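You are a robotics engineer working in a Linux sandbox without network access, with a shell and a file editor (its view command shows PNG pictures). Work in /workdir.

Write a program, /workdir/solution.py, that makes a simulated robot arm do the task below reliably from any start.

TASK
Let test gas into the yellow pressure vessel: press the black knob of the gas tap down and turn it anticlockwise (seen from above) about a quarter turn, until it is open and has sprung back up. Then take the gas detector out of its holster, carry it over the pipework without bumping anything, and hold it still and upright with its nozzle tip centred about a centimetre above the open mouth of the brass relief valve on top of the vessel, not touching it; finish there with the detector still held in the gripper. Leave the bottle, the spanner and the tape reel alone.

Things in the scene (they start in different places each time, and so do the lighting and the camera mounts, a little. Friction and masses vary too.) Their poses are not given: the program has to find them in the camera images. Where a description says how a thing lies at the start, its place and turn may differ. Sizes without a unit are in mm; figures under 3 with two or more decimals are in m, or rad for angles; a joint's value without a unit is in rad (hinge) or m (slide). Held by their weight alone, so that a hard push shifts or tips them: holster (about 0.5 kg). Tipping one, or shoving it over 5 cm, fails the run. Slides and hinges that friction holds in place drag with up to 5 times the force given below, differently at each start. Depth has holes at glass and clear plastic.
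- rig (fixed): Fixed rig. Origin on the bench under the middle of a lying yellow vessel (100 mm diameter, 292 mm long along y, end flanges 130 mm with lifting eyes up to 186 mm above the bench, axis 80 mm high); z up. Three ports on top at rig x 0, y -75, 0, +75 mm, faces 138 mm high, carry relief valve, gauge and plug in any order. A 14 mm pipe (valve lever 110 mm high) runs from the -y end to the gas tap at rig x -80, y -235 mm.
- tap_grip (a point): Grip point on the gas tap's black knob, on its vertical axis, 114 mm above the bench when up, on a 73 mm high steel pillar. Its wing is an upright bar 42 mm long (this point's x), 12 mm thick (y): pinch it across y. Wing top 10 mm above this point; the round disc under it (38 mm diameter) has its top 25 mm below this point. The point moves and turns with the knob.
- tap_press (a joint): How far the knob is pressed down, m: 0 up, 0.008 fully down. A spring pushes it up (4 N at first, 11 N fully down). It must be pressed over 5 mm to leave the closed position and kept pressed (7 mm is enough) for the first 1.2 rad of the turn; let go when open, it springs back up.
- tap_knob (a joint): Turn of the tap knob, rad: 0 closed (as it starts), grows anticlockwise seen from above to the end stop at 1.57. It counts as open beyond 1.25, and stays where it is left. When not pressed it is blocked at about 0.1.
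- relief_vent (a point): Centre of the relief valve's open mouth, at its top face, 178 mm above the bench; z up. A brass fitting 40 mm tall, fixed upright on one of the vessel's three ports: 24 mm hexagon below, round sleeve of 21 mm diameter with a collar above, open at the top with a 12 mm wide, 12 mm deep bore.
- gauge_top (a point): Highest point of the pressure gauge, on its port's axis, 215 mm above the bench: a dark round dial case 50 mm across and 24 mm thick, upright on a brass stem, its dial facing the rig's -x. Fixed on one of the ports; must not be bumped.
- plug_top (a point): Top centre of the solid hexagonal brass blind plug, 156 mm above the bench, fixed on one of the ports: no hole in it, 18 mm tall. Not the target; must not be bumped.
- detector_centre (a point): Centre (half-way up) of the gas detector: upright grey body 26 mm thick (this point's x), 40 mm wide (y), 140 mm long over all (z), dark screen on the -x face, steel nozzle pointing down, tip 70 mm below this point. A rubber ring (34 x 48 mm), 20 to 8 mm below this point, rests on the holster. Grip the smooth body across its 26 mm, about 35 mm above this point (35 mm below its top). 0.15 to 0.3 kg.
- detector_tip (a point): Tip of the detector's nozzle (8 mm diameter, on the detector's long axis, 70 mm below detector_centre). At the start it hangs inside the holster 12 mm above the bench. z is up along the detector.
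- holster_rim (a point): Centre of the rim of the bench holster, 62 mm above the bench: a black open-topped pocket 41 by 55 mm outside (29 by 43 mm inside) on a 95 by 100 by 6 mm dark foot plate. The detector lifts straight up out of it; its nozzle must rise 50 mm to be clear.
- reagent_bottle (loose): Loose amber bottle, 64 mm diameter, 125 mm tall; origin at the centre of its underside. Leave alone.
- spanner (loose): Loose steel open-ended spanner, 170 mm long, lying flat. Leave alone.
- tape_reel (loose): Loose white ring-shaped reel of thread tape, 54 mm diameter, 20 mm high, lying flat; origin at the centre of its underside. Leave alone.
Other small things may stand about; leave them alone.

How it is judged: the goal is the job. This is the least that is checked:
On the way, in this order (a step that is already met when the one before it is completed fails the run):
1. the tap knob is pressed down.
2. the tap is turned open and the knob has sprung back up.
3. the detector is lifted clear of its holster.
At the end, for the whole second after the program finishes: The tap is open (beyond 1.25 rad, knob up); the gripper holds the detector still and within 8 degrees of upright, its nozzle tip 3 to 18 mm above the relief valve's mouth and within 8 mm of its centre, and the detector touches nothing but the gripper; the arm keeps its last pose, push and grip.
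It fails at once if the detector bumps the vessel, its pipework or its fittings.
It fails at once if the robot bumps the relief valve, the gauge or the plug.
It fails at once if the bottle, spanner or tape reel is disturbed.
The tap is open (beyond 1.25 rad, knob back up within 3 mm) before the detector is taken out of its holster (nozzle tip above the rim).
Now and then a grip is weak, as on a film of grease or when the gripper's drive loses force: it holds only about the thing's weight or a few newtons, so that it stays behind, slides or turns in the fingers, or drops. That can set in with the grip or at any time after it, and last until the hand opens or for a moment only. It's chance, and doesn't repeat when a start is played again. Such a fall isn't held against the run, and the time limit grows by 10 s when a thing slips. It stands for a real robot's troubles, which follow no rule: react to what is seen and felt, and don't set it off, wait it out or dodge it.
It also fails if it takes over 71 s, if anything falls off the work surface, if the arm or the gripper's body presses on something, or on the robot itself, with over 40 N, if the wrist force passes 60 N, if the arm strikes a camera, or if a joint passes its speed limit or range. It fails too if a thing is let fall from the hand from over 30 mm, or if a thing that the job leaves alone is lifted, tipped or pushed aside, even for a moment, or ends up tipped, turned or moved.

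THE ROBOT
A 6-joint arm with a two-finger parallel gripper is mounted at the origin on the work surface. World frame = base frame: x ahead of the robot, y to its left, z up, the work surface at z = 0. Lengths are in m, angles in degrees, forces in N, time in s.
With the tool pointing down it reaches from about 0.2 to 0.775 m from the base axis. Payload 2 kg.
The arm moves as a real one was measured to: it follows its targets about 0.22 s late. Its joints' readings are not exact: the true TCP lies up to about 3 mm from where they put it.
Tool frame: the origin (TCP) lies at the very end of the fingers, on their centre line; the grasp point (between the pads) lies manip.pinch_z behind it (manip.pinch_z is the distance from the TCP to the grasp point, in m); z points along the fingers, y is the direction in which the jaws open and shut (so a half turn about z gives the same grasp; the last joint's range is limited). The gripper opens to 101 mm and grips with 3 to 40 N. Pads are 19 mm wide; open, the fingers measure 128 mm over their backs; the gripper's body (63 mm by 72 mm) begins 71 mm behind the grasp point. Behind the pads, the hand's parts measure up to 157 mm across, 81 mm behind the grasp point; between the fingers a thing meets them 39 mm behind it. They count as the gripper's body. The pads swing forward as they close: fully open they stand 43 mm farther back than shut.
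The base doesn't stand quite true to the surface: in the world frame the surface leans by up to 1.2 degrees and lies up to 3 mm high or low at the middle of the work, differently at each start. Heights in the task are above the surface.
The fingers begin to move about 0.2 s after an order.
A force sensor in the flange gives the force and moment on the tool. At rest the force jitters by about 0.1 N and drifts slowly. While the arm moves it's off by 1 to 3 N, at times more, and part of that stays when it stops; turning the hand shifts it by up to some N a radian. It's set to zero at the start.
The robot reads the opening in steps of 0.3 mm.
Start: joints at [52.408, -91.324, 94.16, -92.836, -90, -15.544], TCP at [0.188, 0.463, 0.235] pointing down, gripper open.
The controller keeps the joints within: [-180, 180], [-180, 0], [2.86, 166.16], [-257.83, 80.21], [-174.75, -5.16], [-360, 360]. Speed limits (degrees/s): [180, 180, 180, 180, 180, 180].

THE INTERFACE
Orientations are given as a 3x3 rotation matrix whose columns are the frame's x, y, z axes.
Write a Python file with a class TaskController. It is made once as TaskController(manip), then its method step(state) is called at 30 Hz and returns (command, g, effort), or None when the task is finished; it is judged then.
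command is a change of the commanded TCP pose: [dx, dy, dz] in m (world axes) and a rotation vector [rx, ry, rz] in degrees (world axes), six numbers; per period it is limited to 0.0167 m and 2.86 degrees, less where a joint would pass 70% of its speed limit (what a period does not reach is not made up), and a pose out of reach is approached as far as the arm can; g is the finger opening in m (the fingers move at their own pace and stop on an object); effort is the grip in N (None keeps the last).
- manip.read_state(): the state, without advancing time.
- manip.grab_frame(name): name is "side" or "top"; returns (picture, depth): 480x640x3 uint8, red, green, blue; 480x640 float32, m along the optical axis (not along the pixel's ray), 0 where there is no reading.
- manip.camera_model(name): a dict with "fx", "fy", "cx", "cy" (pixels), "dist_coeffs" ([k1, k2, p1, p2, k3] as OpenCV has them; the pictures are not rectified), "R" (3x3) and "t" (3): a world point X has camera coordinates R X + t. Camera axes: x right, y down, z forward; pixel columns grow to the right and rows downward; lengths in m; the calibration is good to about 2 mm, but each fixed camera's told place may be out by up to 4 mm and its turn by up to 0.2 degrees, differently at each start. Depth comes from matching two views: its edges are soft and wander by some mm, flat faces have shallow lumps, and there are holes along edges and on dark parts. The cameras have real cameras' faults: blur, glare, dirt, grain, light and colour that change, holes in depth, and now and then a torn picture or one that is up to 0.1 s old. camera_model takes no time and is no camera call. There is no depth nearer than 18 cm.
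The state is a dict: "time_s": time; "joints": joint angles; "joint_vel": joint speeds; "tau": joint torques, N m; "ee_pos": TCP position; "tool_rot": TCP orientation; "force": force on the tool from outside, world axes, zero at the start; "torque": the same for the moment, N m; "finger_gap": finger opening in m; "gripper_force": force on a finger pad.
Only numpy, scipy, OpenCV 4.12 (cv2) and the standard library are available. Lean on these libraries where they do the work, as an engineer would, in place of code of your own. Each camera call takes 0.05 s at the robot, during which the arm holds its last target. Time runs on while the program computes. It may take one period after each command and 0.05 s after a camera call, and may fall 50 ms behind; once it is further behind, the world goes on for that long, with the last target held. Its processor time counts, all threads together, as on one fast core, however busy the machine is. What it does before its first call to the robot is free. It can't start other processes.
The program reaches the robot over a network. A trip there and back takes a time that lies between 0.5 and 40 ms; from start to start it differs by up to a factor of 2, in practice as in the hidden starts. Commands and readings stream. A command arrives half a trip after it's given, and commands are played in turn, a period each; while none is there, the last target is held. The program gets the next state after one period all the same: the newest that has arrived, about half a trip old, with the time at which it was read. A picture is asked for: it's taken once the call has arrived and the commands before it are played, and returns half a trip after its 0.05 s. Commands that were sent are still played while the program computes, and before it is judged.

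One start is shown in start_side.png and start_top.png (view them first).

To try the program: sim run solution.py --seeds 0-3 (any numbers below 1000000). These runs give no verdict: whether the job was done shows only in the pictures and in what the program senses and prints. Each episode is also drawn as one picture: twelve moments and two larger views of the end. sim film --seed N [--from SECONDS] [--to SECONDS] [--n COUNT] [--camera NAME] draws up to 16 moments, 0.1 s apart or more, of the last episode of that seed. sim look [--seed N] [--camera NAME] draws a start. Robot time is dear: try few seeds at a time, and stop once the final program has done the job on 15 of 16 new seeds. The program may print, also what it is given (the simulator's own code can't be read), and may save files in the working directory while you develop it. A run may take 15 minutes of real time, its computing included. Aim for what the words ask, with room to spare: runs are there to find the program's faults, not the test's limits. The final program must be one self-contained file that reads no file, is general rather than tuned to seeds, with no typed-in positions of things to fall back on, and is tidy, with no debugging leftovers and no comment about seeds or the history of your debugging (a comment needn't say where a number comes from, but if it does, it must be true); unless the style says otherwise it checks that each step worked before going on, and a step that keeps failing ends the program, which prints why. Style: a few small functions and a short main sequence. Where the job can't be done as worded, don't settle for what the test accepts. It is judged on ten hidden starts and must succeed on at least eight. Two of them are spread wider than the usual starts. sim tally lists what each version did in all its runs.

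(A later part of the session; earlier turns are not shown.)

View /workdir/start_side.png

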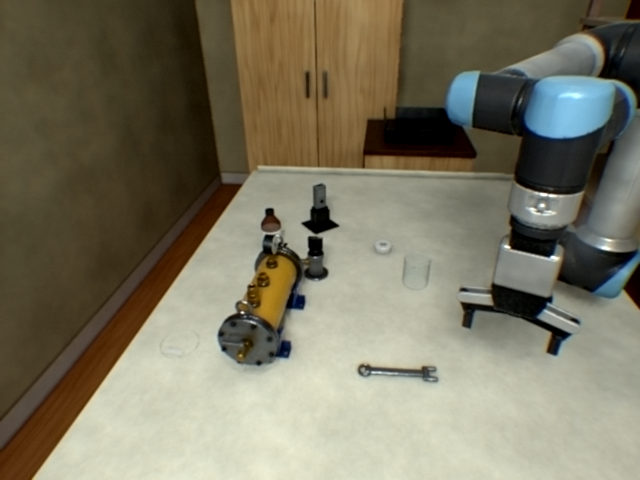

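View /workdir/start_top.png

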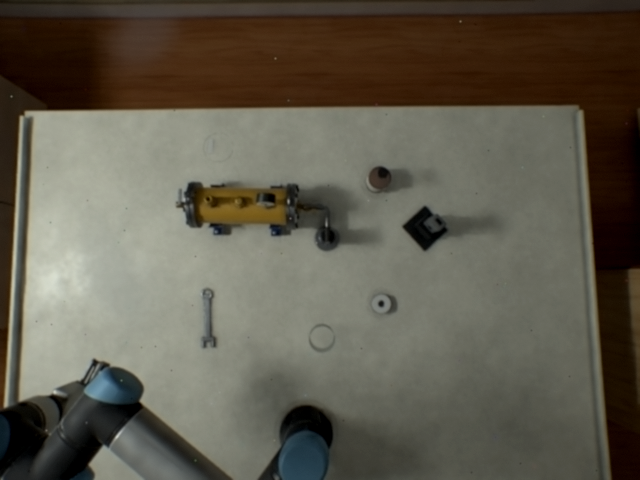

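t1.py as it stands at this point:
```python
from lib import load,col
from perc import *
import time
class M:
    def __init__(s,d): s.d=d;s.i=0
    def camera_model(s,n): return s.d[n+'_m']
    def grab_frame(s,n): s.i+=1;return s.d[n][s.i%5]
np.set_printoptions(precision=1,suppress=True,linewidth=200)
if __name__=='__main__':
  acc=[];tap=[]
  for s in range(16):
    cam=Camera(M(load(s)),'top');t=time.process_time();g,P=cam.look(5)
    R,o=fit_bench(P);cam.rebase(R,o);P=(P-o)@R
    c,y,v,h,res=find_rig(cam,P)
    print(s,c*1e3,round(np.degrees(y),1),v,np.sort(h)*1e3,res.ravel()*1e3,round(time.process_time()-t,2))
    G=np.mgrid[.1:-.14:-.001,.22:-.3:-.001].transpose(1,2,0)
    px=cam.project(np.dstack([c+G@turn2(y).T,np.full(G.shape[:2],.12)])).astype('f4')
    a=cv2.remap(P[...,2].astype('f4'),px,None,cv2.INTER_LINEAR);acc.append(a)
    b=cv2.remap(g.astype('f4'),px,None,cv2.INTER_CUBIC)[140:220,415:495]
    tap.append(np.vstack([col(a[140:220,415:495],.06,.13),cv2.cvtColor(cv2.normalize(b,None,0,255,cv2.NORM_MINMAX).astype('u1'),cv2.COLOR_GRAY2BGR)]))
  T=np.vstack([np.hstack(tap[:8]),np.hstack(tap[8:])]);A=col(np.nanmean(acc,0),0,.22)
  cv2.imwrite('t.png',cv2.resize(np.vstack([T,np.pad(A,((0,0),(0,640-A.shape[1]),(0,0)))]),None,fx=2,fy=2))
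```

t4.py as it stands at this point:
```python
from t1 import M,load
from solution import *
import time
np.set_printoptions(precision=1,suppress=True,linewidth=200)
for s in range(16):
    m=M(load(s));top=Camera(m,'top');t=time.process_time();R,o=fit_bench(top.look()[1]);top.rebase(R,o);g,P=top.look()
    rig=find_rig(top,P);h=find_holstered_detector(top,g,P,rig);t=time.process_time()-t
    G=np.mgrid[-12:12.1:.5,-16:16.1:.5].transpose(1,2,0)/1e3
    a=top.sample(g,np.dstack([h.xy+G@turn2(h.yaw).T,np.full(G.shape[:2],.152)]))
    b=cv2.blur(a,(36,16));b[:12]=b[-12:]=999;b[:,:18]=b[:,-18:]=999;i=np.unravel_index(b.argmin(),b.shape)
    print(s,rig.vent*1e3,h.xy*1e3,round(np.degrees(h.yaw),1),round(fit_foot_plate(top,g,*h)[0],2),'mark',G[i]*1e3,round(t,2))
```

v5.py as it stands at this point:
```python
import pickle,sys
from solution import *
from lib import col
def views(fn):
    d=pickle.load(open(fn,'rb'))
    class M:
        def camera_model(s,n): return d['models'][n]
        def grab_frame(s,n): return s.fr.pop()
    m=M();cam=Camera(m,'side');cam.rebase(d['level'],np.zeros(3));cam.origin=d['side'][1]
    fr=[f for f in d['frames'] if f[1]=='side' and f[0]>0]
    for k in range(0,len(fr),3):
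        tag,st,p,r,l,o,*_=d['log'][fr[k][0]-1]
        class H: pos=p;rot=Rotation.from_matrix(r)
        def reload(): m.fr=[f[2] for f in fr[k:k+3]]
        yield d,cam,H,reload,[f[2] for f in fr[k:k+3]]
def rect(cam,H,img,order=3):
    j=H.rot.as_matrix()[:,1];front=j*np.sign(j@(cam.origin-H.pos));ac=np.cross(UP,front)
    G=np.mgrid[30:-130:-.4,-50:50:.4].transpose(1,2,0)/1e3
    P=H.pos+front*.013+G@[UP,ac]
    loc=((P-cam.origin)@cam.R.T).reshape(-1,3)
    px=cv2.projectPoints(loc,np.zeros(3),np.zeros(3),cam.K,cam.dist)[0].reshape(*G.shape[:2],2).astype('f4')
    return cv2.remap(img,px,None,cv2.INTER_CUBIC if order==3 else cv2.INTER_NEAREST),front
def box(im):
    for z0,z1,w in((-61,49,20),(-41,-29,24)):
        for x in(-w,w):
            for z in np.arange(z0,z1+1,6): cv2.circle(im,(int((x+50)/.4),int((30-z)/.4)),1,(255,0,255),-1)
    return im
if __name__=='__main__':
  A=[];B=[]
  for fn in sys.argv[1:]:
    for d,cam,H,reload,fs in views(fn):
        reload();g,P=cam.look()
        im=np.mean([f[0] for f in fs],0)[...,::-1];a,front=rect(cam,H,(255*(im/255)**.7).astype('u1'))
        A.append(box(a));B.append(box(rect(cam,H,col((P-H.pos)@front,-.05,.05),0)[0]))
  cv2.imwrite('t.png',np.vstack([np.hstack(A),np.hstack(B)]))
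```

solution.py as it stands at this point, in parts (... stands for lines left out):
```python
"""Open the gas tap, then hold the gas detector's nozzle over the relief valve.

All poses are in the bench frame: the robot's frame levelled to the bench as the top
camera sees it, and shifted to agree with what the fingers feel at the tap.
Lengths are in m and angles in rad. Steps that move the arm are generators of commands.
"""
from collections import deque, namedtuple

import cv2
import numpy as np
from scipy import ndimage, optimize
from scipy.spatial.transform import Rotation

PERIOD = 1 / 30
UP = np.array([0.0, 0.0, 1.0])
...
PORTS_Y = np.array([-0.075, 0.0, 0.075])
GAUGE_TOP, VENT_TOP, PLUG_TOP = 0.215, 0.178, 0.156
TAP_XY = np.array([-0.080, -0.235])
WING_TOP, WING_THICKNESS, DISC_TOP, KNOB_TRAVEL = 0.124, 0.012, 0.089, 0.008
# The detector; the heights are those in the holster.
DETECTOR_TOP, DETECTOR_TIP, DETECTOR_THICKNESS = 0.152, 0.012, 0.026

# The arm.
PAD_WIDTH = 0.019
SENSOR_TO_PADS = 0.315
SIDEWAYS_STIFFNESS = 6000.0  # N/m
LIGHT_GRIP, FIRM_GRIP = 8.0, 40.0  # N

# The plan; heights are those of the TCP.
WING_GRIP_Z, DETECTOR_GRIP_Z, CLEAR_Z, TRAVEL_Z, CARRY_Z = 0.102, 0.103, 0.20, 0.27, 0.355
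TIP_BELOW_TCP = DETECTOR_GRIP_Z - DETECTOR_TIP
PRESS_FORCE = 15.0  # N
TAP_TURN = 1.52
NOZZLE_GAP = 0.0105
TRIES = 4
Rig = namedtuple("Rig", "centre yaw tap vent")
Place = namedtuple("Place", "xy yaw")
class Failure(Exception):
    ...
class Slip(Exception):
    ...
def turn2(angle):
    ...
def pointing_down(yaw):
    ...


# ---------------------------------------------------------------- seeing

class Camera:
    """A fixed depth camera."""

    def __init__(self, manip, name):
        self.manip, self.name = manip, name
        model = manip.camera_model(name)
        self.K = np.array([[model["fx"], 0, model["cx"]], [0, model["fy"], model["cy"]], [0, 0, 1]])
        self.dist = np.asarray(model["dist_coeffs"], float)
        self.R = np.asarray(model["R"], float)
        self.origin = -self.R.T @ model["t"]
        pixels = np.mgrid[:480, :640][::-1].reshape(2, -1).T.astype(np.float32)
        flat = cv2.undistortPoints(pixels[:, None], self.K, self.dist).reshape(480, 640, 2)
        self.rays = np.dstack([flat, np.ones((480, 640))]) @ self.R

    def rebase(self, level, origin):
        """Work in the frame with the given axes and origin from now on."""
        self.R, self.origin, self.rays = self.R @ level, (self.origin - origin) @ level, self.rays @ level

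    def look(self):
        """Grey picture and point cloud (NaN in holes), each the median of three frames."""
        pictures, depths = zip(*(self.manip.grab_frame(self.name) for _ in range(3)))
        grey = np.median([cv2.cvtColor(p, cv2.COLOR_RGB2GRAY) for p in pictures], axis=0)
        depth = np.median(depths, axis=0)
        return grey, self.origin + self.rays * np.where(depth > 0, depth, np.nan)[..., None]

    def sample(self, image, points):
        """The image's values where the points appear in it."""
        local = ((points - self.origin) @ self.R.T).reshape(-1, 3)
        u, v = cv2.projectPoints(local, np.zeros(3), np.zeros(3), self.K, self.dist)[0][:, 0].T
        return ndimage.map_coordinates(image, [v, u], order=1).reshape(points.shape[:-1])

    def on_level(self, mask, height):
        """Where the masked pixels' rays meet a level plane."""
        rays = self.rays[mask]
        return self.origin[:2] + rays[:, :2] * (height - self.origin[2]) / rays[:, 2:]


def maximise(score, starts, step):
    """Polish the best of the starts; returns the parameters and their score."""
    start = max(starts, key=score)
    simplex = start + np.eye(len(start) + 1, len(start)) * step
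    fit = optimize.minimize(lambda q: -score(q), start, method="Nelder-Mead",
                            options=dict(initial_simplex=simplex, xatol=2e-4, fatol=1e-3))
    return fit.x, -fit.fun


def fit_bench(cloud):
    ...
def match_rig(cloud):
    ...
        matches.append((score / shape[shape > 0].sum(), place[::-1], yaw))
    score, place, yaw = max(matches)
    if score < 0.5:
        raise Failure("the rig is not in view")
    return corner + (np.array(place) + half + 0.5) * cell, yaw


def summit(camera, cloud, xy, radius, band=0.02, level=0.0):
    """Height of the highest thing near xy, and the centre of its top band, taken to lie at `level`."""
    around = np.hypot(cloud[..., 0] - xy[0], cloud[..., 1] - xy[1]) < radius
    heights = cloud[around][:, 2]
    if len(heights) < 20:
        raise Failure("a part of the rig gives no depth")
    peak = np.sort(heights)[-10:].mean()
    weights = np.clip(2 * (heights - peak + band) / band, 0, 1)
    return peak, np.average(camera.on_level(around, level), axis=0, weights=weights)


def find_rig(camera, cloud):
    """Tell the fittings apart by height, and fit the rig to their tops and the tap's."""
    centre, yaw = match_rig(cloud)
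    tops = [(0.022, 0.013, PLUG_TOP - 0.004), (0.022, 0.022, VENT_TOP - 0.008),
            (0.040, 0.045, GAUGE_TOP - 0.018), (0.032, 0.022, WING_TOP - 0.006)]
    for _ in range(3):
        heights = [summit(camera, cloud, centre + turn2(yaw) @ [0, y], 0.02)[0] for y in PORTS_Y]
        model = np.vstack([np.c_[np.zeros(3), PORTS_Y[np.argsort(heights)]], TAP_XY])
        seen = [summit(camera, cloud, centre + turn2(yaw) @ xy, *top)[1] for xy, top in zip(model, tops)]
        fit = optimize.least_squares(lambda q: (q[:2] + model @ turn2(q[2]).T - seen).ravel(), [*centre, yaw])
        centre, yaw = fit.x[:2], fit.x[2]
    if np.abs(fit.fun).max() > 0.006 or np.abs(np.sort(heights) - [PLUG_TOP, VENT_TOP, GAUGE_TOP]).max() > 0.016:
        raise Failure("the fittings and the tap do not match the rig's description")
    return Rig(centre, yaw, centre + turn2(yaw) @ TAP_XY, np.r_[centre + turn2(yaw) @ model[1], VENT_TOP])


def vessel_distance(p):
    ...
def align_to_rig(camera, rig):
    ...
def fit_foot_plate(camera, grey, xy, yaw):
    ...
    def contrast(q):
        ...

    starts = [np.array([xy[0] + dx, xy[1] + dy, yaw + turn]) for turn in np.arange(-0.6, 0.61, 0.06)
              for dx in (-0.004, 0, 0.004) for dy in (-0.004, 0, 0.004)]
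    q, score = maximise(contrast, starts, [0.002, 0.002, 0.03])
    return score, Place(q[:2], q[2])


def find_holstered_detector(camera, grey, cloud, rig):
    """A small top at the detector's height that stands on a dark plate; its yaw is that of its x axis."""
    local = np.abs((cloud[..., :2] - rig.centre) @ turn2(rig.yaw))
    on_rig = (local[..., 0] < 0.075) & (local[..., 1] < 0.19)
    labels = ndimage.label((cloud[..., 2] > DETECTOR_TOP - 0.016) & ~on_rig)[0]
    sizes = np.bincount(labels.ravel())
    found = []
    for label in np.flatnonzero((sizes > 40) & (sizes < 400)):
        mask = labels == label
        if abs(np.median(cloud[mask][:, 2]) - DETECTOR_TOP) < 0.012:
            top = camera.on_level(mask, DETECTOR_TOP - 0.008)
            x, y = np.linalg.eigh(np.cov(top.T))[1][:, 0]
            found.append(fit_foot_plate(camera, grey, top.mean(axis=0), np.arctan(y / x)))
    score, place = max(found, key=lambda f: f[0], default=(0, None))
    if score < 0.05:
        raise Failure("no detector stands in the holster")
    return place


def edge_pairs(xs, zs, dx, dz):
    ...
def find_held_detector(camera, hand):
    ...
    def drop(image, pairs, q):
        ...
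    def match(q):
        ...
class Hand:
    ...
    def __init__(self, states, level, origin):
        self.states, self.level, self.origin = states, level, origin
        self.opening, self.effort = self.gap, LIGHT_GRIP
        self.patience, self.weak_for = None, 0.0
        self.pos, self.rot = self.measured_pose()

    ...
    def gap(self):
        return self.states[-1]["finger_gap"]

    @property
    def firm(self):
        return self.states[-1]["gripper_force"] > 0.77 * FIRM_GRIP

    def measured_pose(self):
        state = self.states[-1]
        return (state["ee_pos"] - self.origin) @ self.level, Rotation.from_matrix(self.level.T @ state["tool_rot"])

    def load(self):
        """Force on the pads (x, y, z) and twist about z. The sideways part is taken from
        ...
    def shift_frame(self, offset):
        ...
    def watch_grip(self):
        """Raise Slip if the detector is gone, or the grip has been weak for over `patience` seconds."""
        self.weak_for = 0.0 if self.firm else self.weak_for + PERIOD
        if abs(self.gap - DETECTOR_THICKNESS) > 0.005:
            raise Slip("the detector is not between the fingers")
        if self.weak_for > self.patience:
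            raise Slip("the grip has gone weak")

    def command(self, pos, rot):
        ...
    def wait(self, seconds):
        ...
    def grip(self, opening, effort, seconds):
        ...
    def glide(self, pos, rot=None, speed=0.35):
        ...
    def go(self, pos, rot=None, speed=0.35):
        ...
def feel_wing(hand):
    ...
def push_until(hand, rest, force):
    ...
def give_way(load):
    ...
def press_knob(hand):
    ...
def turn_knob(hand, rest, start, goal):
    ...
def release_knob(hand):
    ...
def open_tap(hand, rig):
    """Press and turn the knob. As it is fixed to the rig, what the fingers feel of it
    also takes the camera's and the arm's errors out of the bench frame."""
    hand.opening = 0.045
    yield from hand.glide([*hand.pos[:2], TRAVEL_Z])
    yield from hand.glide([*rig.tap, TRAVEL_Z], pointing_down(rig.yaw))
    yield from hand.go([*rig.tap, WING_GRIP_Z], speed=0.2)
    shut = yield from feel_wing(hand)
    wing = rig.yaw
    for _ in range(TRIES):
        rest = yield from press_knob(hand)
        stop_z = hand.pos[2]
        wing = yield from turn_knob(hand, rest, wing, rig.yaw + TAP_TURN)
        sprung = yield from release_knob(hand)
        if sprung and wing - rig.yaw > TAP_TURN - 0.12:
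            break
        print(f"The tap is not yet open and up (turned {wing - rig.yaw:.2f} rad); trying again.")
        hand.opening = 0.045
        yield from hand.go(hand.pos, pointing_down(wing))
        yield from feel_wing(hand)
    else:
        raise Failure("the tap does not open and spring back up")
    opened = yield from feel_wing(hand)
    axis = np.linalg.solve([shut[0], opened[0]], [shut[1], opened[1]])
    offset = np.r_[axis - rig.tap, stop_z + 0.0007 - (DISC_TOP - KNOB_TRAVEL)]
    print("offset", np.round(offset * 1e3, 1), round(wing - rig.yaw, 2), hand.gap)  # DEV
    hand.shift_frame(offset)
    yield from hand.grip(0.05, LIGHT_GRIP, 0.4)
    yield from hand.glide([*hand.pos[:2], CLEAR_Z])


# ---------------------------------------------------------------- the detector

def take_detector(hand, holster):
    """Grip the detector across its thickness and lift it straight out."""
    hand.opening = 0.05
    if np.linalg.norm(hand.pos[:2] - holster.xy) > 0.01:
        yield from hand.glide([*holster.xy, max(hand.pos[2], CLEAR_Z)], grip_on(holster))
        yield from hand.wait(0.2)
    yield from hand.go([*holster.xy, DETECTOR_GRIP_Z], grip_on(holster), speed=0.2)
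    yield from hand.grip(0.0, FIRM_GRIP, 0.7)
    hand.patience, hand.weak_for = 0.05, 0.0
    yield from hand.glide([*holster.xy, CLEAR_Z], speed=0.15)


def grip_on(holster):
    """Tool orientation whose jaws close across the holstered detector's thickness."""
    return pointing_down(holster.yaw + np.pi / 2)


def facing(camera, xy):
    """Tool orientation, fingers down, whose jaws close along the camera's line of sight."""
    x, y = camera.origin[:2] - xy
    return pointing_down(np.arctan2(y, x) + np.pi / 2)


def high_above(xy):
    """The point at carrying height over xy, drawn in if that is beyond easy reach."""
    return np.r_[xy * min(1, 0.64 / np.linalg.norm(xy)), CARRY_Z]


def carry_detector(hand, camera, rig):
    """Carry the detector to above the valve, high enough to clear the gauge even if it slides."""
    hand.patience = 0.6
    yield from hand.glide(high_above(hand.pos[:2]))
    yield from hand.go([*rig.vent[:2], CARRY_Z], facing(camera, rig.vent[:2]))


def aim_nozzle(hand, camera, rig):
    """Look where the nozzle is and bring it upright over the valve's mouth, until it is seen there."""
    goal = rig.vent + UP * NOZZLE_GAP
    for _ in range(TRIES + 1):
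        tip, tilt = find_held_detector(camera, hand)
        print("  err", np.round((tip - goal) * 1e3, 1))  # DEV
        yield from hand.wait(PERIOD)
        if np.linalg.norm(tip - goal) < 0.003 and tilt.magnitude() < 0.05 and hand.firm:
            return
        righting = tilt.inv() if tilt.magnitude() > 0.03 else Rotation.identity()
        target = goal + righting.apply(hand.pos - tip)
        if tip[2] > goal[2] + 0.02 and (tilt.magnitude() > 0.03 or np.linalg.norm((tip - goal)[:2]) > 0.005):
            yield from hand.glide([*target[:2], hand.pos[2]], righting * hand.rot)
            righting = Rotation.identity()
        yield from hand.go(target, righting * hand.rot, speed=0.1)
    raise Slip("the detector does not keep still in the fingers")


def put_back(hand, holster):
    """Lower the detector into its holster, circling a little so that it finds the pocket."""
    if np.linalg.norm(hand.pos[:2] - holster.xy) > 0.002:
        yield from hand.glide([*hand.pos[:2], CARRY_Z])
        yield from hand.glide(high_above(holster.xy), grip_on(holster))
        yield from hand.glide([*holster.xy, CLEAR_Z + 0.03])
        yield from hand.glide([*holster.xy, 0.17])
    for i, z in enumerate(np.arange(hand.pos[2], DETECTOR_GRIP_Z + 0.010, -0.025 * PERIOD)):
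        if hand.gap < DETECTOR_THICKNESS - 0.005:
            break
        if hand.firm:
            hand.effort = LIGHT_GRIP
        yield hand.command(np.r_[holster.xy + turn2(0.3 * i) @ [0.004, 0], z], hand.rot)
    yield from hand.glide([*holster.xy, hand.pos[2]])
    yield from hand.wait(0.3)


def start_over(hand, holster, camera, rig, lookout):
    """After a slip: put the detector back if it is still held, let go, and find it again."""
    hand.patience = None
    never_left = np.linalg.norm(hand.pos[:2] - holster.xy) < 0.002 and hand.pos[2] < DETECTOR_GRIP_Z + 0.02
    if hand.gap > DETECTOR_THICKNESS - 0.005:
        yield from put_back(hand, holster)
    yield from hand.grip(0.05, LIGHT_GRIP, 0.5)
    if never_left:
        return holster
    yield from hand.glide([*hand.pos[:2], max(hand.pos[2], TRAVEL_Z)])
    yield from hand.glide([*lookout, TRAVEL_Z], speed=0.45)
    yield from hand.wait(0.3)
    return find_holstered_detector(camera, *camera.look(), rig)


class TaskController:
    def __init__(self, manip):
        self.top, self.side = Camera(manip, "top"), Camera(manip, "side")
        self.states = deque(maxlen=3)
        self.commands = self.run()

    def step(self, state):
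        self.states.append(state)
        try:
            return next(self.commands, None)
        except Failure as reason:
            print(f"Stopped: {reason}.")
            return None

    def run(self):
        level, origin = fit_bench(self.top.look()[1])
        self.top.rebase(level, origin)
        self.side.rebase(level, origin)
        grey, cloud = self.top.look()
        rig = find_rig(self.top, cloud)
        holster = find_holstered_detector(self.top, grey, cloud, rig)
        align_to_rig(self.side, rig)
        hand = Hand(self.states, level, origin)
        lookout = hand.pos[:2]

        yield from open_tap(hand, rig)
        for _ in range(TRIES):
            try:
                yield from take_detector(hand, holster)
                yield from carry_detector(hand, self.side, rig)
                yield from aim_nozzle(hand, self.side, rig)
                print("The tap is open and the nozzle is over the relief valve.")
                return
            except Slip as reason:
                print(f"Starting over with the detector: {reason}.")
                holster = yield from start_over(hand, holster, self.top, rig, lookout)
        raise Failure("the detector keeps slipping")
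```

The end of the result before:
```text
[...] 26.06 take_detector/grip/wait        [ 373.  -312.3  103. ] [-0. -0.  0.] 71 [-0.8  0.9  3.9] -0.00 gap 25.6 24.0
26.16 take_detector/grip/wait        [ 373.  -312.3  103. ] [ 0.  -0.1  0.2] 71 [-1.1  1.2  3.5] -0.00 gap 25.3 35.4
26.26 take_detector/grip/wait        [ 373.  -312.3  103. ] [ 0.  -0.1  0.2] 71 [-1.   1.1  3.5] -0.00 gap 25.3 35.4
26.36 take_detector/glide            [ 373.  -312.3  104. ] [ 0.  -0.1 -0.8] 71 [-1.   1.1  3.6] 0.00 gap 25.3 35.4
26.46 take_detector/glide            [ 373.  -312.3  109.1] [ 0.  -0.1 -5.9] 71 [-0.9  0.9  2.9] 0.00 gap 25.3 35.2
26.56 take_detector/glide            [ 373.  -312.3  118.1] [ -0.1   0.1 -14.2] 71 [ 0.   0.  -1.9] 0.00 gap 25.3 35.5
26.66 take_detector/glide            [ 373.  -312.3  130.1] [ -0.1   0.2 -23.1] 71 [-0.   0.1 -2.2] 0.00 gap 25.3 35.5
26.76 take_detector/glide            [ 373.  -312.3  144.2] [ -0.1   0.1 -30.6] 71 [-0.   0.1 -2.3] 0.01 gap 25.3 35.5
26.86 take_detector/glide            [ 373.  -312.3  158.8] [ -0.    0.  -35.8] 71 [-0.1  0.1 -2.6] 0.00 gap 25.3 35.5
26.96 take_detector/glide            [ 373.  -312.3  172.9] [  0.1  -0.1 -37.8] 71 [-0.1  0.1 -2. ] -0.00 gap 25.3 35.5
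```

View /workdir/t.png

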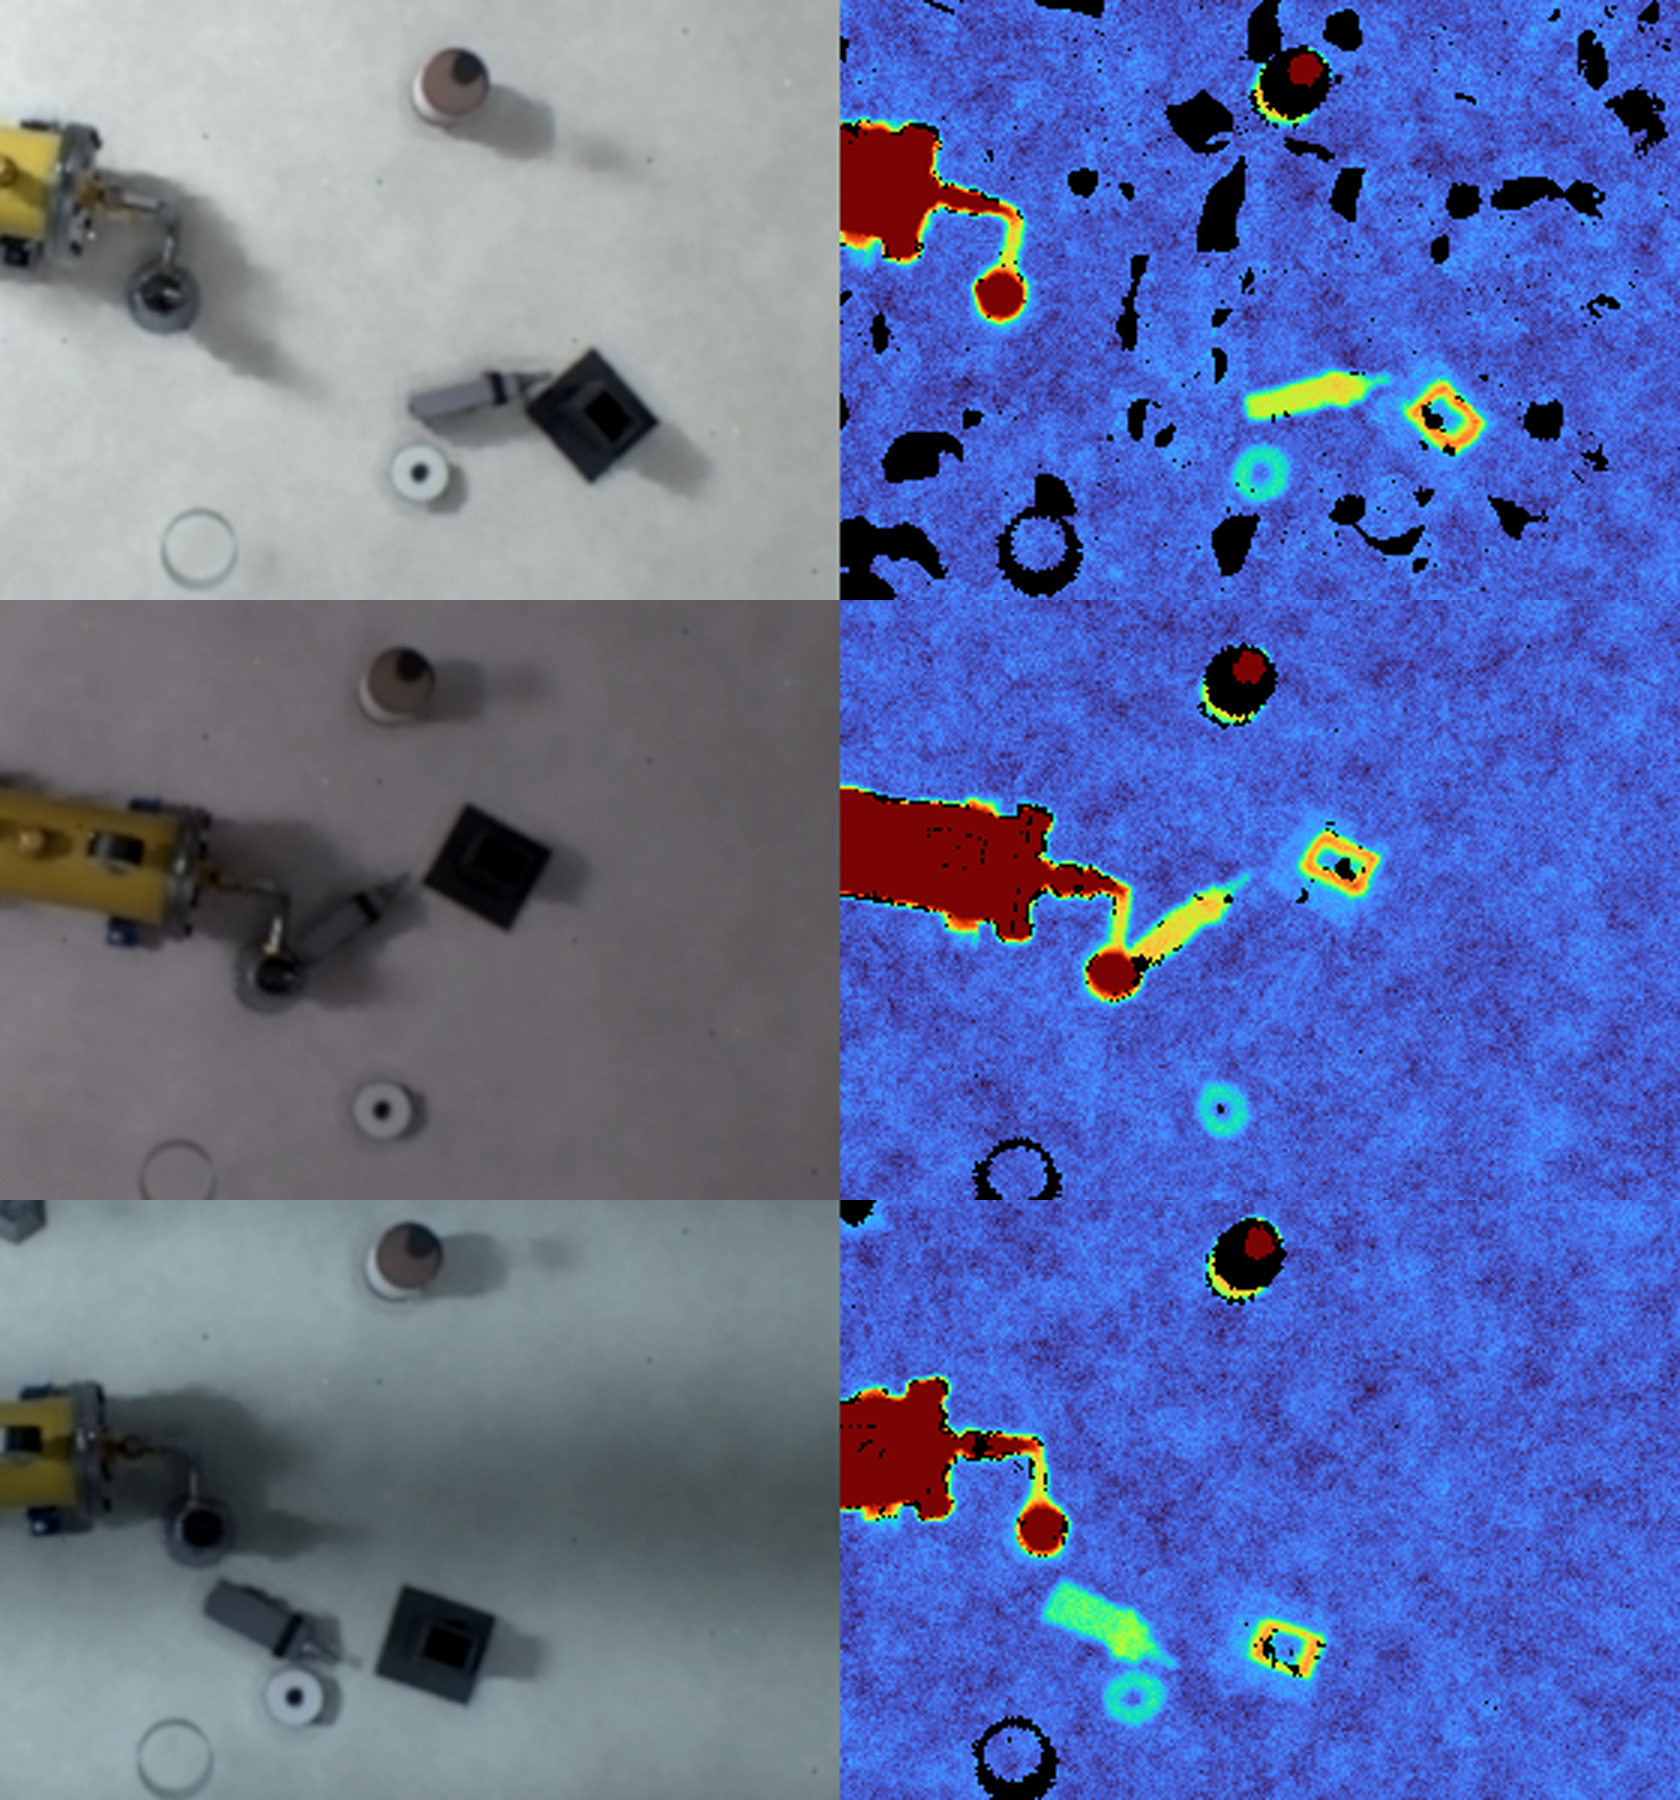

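```bash
cd /workdir; cat > v7.py <<'E'
import pickle,glob,numpy as np,cv2
for fn in sorted(glob.glob('data/r_*')):
    d=pickle.load(open(fn,'rb'))
    print(fn[-9:-4],' '.join(f"{n[0]}{(f[1][200:330,230:420]==0).mean()*100:.0f}" for t,n,f in d['frames']))
d=pickle.load(open('data/r_19073208250.pkl','rb'))
ims=[(255*(f[1]>0)).astype('u1')[::2,::2] for t,n,f in d['frames'] if n=='top']
cv2.imwrite('t.png',np.vstack([np.hstack(ims[i:i+3]) for i in (0,3,6)]))
E
python3 v7.py
```

View /workdir/t.png

```text
24714 t3 t3 t4 t5 t3 t3 s10 s10 s10 s9 s10 s10 s10 s11 s11 s10 s11 s10
96411 t3 t3 t3 t3 t3 t3 s10 s11 s11 s10 s10 s10 s13 s12 s11 s12 s12 s13
86191 t2 t2 t2 t1 t2 t2 s10 s10 s10
07741 t6 t4 t3 t4 t2 t5 s8 s12 s6 s10 s7 s7 s9 s9 s9 s9 s12 s10
13964 t3 t5 t3 t5 t3 t3 s12 s22 s12 s14 s13 s13 s13 s16 s13
51458 t2 t2 t2 t2 t2 t2 s5 s4 s5 s5 s5 s5 s5 s5 s5
03352 t2 t2 t2 t2 t2 t2 s8 s8 s8 s9 s8 s8 s9 s9 s9
73528 t3 t2 t3 t2 t3 t2 s9 s9 s10 t2 t2 t3 s12 s9 s10 s10 s9 s11
31515 t4 t4 t4 t4 t4 t3 s9 s9 s9 s10 s10 s11 s11 s11 s11
77889 t13 t14 t13 t11 t13 t12 s9 s9 s9 s12 s12 s12 s13 s14 s12
91007 t3 t3 t2 t3 t3 t3 s9 s9 s9 s9 s9 s9 s9 s10 s9
53457 t17 t14 t20 t11 t8 t16 s17 s17 s19 s15 s17 s10 s11 s19 s12
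79853 t2 t2 t2 t2 t2 t2 s10 s9 s10 s10 s10 s10 s11 s11 s11
87588 t2 t2 t3 t3 t2 t3 s11 s11 s10 s13 s14 s14 s14 s13 s13
11393 t3 t3 t3 t3 t3 t3 s10 s9 s10 t3 t3 t3 s10 s10 s10 s11 s11 s11
17445 t3 t3 t2 t2 t2 t2 s8 s9 s9 t2 t2 t2 s12 s12 s13 s14 s14 s14
66373 t2 t3 t2 t2 t2 t2 s9 s10 s9 t2 t2 t3 s9 s9 s9 s9 s9 s9
75789 t2 t2 t2 t2 t2 t2 s11 s9 s9 t2 t2 t2 s10 s9 s10 s9 s9 s11
51417 t3 t3 t3 t3 t3 t2 s10 s10 s10 t3 t3 t3
08250 t19 t22 t17 t16 t14 t21 s11 s10 s11 t17 t24 t14
08197 t4 t3 t3 t3 t3 t3 s9 s10 s9 t3 t3 t4
```

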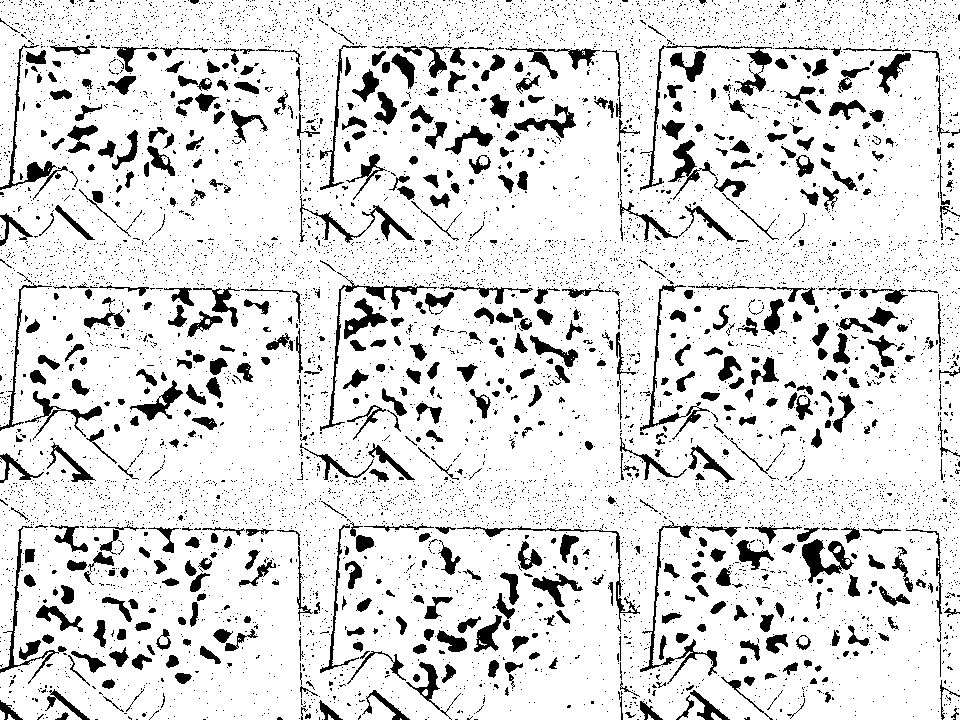

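```bash
cd /workdir; python3 - <<'E'
s=open('solution.py').read()
def between(a,b,new):
    global s
    i=s.index(a);j=s.index(b,i) if b else len(s);s=s[:i]+new+s[j:]
def rep(a,b):
    global s
    assert s.count(a)==1,a;s=s.replace(a,b)
rep('''    def __init__(self, manip, name):
        self.manip, self.name = manip, name''','''    def __init__(self, manip, name, frames):
        self.manip, self.name, self.frames = manip, name, frames''')
between('    def look(self):','    def sample','''    def look(self):
        """Grey picture and point cloud (NaN in holes): medians over the readings of a few frames."""
        pictures, depths = zip(*(self.manip.grab_frame(self.name) for _ in range(self.frames)))
        grey = np.median([cv2.cvtColor(p, cv2.COLOR_RGB2GRAY) for p in pictures], axis=0)
        depths = np.sort(depths, axis=0)
        middle = ((depths == 0).sum(axis=0) + self.frames - 1) // 2
        depth = np.take_along_axis(depths, middle[None], axis=0)[0]
        return grey, self.origin + self.rays * np.where(depth > 0, depth, np.nan)[..., None]

''')
rep('''def maximise(''','''def insist(find, *args):
    """Call a function that takes its own pictures, again if it fails on them."""
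    for _ in range(TRIES - 1):
        with suppress(Failure, Slip):
            return find(*args)
    return find(*args)


def maximise(''')
rep('from collections import deque, namedtuple\n','from collections import deque, namedtuple\nfrom contextlib import suppress\n')
between('def summit','    if np.abs(fit.fun)','''def peak_near(cloud, xy, radius):
    """Mask of the points near xy in plan, and the height of the highest of them."""
    around = np.hypot(cloud[..., 0] - xy[0], cloud[..., 1] - xy[1]) < radius
    if around.sum() < 20:
        raise Failure("a part of the rig gives no depth")
    return around, np.sort(cloud[around][:, 2])[-10:].mean()


def top_centre(camera, cloud, xy, radius, band, height):
    """Centre in plan of the topmost band of the thing near xy; the band lies at about `height`."""
    around, peak = peak_near(cloud, xy, radius)
    weights = np.clip(2 * (cloud[around][:, 2] - peak + band) / band, 0, 1)
    return np.average(camera.on_level(around, height), axis=0, weights=weights)


def find_rig(camera):
    """Tell the fittings apart by height, and fit the rig to their tops and the tap's."""
    cloud = camera.look()[1]
    centre, yaw = match_rig(cloud)
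    tops = [(0.022, 0.013, PLUG_TOP - 0.004), (0.022, 0.022, VENT_TOP - 0.008),
            (0.040, 0.045, GAUGE_TOP - 0.018), (0.032, 0.022, WING_TOP - 0.006)]
    for _ in range(3):
        heights = [peak_near(cloud, centre + turn2(yaw) @ [0, y], 0.02)[1] for y in PORTS_Y]
        model = np.vstack([np.c_[np.zeros(3), PORTS_Y[np.argsort(heights)]], TAP_XY])
        seen = [top_centre(camera, cloud, centre + turn2(yaw) @ xy, *top) for xy, top in zip(model, tops)]
        fit = optimize.least_squares(lambda q: (q[:2] + model @ turn2(q[2]).T - seen).ravel(), [*centre, yaw])
        centre, yaw = fit.x[:2], fit.x[2]
''')
rep('def find_holstered_detector(camera, grey, cloud, rig):','def find_holstered_detector(camera, rig):')
rep('''its x axis."""
''','''its x axis."""
    grey, cloud = camera.look()
''')
rep('0.77 * FIRM_GRIP','0.8 * FIRM_GRIP')
rep('''LIGHT_GRIP, FIRM_GRIP = 8.0, 40.0  # N
''','''LIGHT_GRIP, FIRM_GRIP = 8.0, 40.0  # N
OPEN = 0.045
''')
s=s.replace('hand.opening = 0.045','hand.opening = OPEN').replace('hand.opening = 0.05','hand.opening = OPEN').replace('hand.grip(0.05,','hand.grip(OPEN,')
rep('''    def measured_pose(self):''','''    @property
    def has_detector(self):
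        return abs(self.gap - DETECTOR_THICKNESS) < 0.005

    def measured_pose(self):''')
rep('if abs(self.gap - DETECTOR_THICKNESS) > 0.005:','if not self.has_detector:')
rep('''        self.patience, self.weak_for = None, 0.0
''','''        self.patience, self.weak_for = None, 0.0  # no patience: the grip is not watched
'''.replace('no patience: the grip is not watched','the grip is watched once patience is set'))
between('def take_detector','class TaskController','''def grip_on(holster):
    """Tool orientation whose jaws close across the holstered detector's thickness."""
    return pointing_down(holster.yaw + np.pi / 2)


def is_over(hand, holster):
    return np.linalg.norm(hand.pos[:2] - holster.xy) < 0.002


def high_above(xy):
    """The point at carrying height over xy, drawn in if that is beyond easy reach."""
    return np.r_[xy * min(1, CARRY_REACH / np.linalg.norm(xy)), CARRY_Z]


def take_detector(hand, holster):
    """Grip the detector across its thickness and lift it straight out."""
    if not is_over(hand, holster):
        yield from hand.glide([*holster.xy, max(hand.pos[2], CLEAR_Z)], grip_on(holster))
        yield from hand.wait(0.2)
    yield from hand.go([*holster.xy, DETECTOR_GRIP_Z], grip_on(holster), speed=0.2)
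    yield from hand.grip(0.0, FIRM_GRIP, 0.7)
    hand.patience, hand.weak_for = 0.05, 0.0
    yield from hand.glide([*holster.xy, CLEAR_Z], speed=0.15)


def carry_detector(hand, camera, rig):
    """Carry the detector to above the valve, high enough to clear the gauge even if it slides,
    and turn its broad face to the camera."""
    x, y = camera.origin[:2] - rig.vent[:2]
    hand.patience = CARRY_PATIENCE
    yield from hand.glide(high_above(hand.pos[:2]))
    yield from hand.go(high_above(rig.vent[:2]), pointing_down(np.arctan2(y, x) + np.pi / 2))


def aim_nozzle(hand, camera, rig):
    """Look where the nozzle is and bring it upright over the valve's mouth, until it is seen there.

    If the grip falters on the way, back off at once and look again.
    """
    goal, hover = rig.vent + UP * NOZZLE_GAP, hand.pos
    for _ in range(2 * TRIES):
        tip, tilt = insist(find_held_detector, camera, hand)
        print("  err", np.round((tip - goal) * 1e3, 1))  # DEV
        try:
            hand.patience = 0.0
            yield from hand.wait(2 * PERIOD)
            if np.linalg.norm(tip - goal) < 0.003 and tilt.magnitude() < 0.06:
                return
            righting = tilt.inv() if tilt.magnitude() > 0.04 else Rotation.identity()
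            yield from hand.go(goal + righting.apply(hand.pos - tip), righting * hand.rot, speed=0.1)
        except Slip:
            hand.patience = CARRY_PATIENCE
            yield from hand.go(hover)
    raise Slip("the detector does not keep still in the fingers")


def put_back(hand, holster):
    """Lower the detector into its holster, circling a little so that it finds the pocket.

    The grip is kept light, so that the fingers slide down it once it meets the holster.
    """
    if not is_over(hand, holster):
        yield from hand.glide(high_above(hand.pos[:2]))
        yield from hand.glide(high_above(holster.xy), grip_on(holster))
        yield from hand.glide([*holster.xy, CLEAR_Z + 0.03])
    yield from hand.glide([*holster.xy, min(hand.pos[2], DETECTOR_GRIP_Z + 0.065)], grip_on(holster))
    heights = np.arange(hand.pos[2], DETECTOR_GRIP_Z + 0.010, -0.03 * PERIOD)
    for i, z in enumerate(np.r_[heights, np.repeat(heights[-1:], 20)]):
        if hand.firm:
            hand.effort = LIGHT_GRIP
        yield hand.command(np.r_[holster.xy + turn2(0.3 * i) @ [0.004, 0], z], hand.rot)
    yield from hand.glide([*holster.xy, hand.pos[2]])


def start_over(hand, holster, camera, rig, lookout):
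    """After a slip: put the detector back if it is still held, let go, and find it again."""
    hand.patience = None
    never_left = is_over(hand, holster) and hand.pos[2] < DETECTOR_GRIP_Z + 0.02
    if never_left:
        yield from hand.glide([*holster.xy, DETECTOR_GRIP_Z + 0.001])
    elif hand.has_detector:
        yield from put_back(hand, holster)
    yield from hand.grip(OPEN, LIGHT_GRIP, 0.6)
    if never_left:
        return holster
    yield from hand.glide([*hand.pos[:2], max(hand.pos[2], TRAVEL_Z)])
    yield from hand.glide([*lookout, TRAVEL_Z], speed=0.45)
    yield from hand.wait(0.3)
    return insist(find_holstered_detector, camera, rig)


''')
rep('''TRIES = 4''','''CARRY_REACH = 0.70
CARRY_PATIENCE = 0.6  # s
TRIES = 4''')
rep('Camera(manip, "top"), Camera(manip, "side")','Camera(manip, "top", frames=5), Camera(manip, "side", frames=3)')
between('        grey, cloud = self.top.look()','        hand = Hand','''        rig = insist(find_rig, self.top)
        holster = insist(find_holstered_detector, self.top, rig)
        insist(align_to_rig, self.side, rig)
''')
rep('''        lookout = hand.pos[:2]
''','''        lookout = hand.pos[:2]  # from here the arm hides nothing from the top camera
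''')
open('solution.py','w').write(s)
E
sed -i "s/Camera(m,'side')/Camera(m,'side',3)/" v5.py
cat > t4.py <<'E'
from t1 import M,load
from solution import *
import time,glob,pickle
from v5 import views
np.set_printoptions(precision=1,suppress=True,linewidth=200)
ds=[load(s) for s in range(16)]
for fn in sorted(glob.glob('data/r_*'))[-9:]:
    d=pickle.load(open(fn,'rb'));ds.append(dict(top=[f[2] for f in d['frames'] if f[1]=='top'][:5],top_m=d['models']['top']))
for s,d in enumerate(ds):
    m=M(d);top=Camera(m,'top',5);t=time.process_time();R,o=fit_bench(top.look()[1]);top.rebase(R,o)
    rig=find_rig(top);h=find_holstered_detector(top,rig);t=time.process_time()-t;g,P=top.look()
    mask=(P[...,2]>.136)&(np.hypot(*(P[...,:2]-h.xy).transpose(2,0,1))<.04);w,v=np.linalg.eigh(np.cov(top.on_level(mask,.144).T))
    print(s,rig.vent*1e3,h.xy*1e3,round(np.degrees(h.yaw),1),'pca err',round(np.degrees(np.arctan(v[1,0]/v[0,0])-h.yaw)),round(np.sqrt(w[1]/w[0]),2),round(t,2))
for fn in sorted(glob.glob('data/r_*')):
    for d,cam,H,reload,fs in views(fn):
        reload();find_held_detector(cam,H)
E
OMP_NUM_THREADS=1 python3 t4.py
```

```text
0 [571.9 205.6 178. ] [ 465.2 -361.4] -46.4 pca err 4 1.54 0.92
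1 [562.9 274.9 178. ] [ 483.7 -439.2] -4.4 pca err 2 2.27 0.72
2 [619.6  77.5 178. ] [ 553.9 -300.1] -5.3 pca err 11 1.77 0.66
3 [546.1  92.7 178. ] [ 556.3 -313. ] -20.0 pca err -6 1.41 0.77
4 [681.1 103.5 178. ] [ 513.7 -475.4] -3.9 pca err 13 1.61 0.76
5 [543.2  61.2 178. ] [ 568.9 -418.1] -4.8 pca err 7 1.6 0.88
6 [680.2  13.9 178. ] [ 359.4 -256.9] 26.7 pca err -1 1.5 1.19
7 [642.4  12.3 178. ] [ 515.6 -249.3] -14.1 pca err 11 1.62 1.19
8 [543.4 197.3 178. ] [ 564.6 -247.3] 27.2 pca err 4 1.49 1.1
9 [522.1 253.  178. ] [ 551.9 -361.7] -25.8 pca err 6 1.61 1.23
10 [635.1  73.4 178. ] [ 372.  -347.7] 18.7 pca err 0 1.76 1.04
11 [502. -51. 178.] [ 525.4 -269.3] -7.5 pca err 10 1.66 0.63
12 [631.  293.3 178. ] [ 472.5 -319.3] 33.7 pca err -3 1.91 0.6
13 [562.3 264.4 178. ] [ 450.  -344.6] 30.9 pca err 2 1.73 0.64
14 [552.3 162.3 178. ] [ 475.4 -307.2] 41.2 pca err 5 1.68 0.67
15 [576.1 293.6 178. ] [ 467.  -444.4] 35.8 pca err -2 1.48 0.62
16 [631.3 292.8 178. ] [ 472.5 -319.3] 33.7 pca err 0 1.73 0.61
17 [562.3 264.4 178. ] [ 450.  -344.6] 30.9 pca err 2 1.73 0.73
18 [552.3 162.2 178. ] [ 475.3 -307.3] 41.1 pca err 1 1.5 0.65
19 [576.1 293.6 178. ] [ 467.  -444.4] 35.8 pca err -2 1.48 0.75
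20 [630.2  40.2 178. ] [ 417.2 -306.8] -46.9 pca err 4 1.59 0.68
21 [624.1  84.4 178. ] [ 350.2 -335.4] 38.7 pca err 5 1.36 0.71
22 [595.2 157.5 178. ] [ 576.3 -354.6] -29.7 pca err 12 1.61 0.62
23 [614.6 141.9 178. ] [ 405.3 -432.8] -47.3 pca err 9 1.68 0.73
24 [553.1 162.6 178. ] [ 373.1 -312.4] -18.9 pca err 6 1.7 0.87
held [ 2.  -0.8 -0. ] 1.71 0.59 -0.6
held [2.  0.4 0. ] 2.09 0.68 -2.3
held [ 1.5 -0.9  0.4] 1.92 0.65 0.0
held [ 0.6 -0.5  2. ] 1.82 0.65 1.5
held [ 1.5 -1.1 -0.4] 2.06 0.67 1.4
held [ 0.4 -1.1  0.5] 2.12 0.7 2.3
held [-0.  1.  0.] 1.74 0.54 1.2
held [-1.5  2.3 -0.4] 2.21 0.68 1.5
held [-1.5  0.9  0.4] 1.97 0.71 1.6
held [ 1.1 -1.  -0.1] 2.06 0.66 1.7
held [ 0.5 -1.   0.1] 1.89 0.68 -0.5
held [-0.  -1.1  0.8] 1.98 0.67 1.9
held [ 0.6 -1.3  0.3] 2.03 0.63 1.3
held [-1.4 -1.   1.1] 2.21 0.7 -0.1
held [-0.1 -1.   0. ] 2.22 0.67 0.2
held [-0. -1.  0.] 1.87 0.68 -0.4
held [-0.  -0.9  0.3] 1.91 0.68 -0.2
held [-0.1  0.9  0.6] 1.92 0.7 1.0
held [ 1.4 -0.6 -0.3] 2.1 0.68 1.3
held [-1.4  1.4  0.3] 2.12 0.69 0.8
held [-0.5  1.   0.4] 2.06 0.69 -0.4
held [-0.2  0.6  0.9] 1.95 0.69 -0.9
held [ 0.4 -0.8  0.5] 1.97 0.63 0.6
held [ 0.2 -1.3  1. ] 1.91 0.69 3.5
held [ 0.9 -2.8  1.1] 1.98 0.71 3.9
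held [-1.7 -0.9 -0.2] 2.08 0.65 1.8
held [-1.7 -1.  -0.2] 2.16 0.68 1.9
held [ -0.1 -21.    0.1] 2.16 0.68 0.6
held [ -0.8 -20.8   0.6] 2.18 0.66 0.2
held [ 0.8 -1.   0.1] 2.01 0.67 1.8
held [-0.5 -1.   0. ] 1.88 0.7 2.1
held [-0.9 -4.2  0.6] 2.2 0.68 1.6
held [-0.8 -4.9  1.4] 2.11 0.69 1.9
held [-0.6 -0.4 -0.3] 2.07 0.69 -1.1
held [-1.4 -0.5  2. ] 2.22 0.71 1.9
held [ 1.5 -3.  -0. ] 2.26 0.67 0.3
held [ 0.5 -3.   0.4] 2.1 0.66 0.4
```

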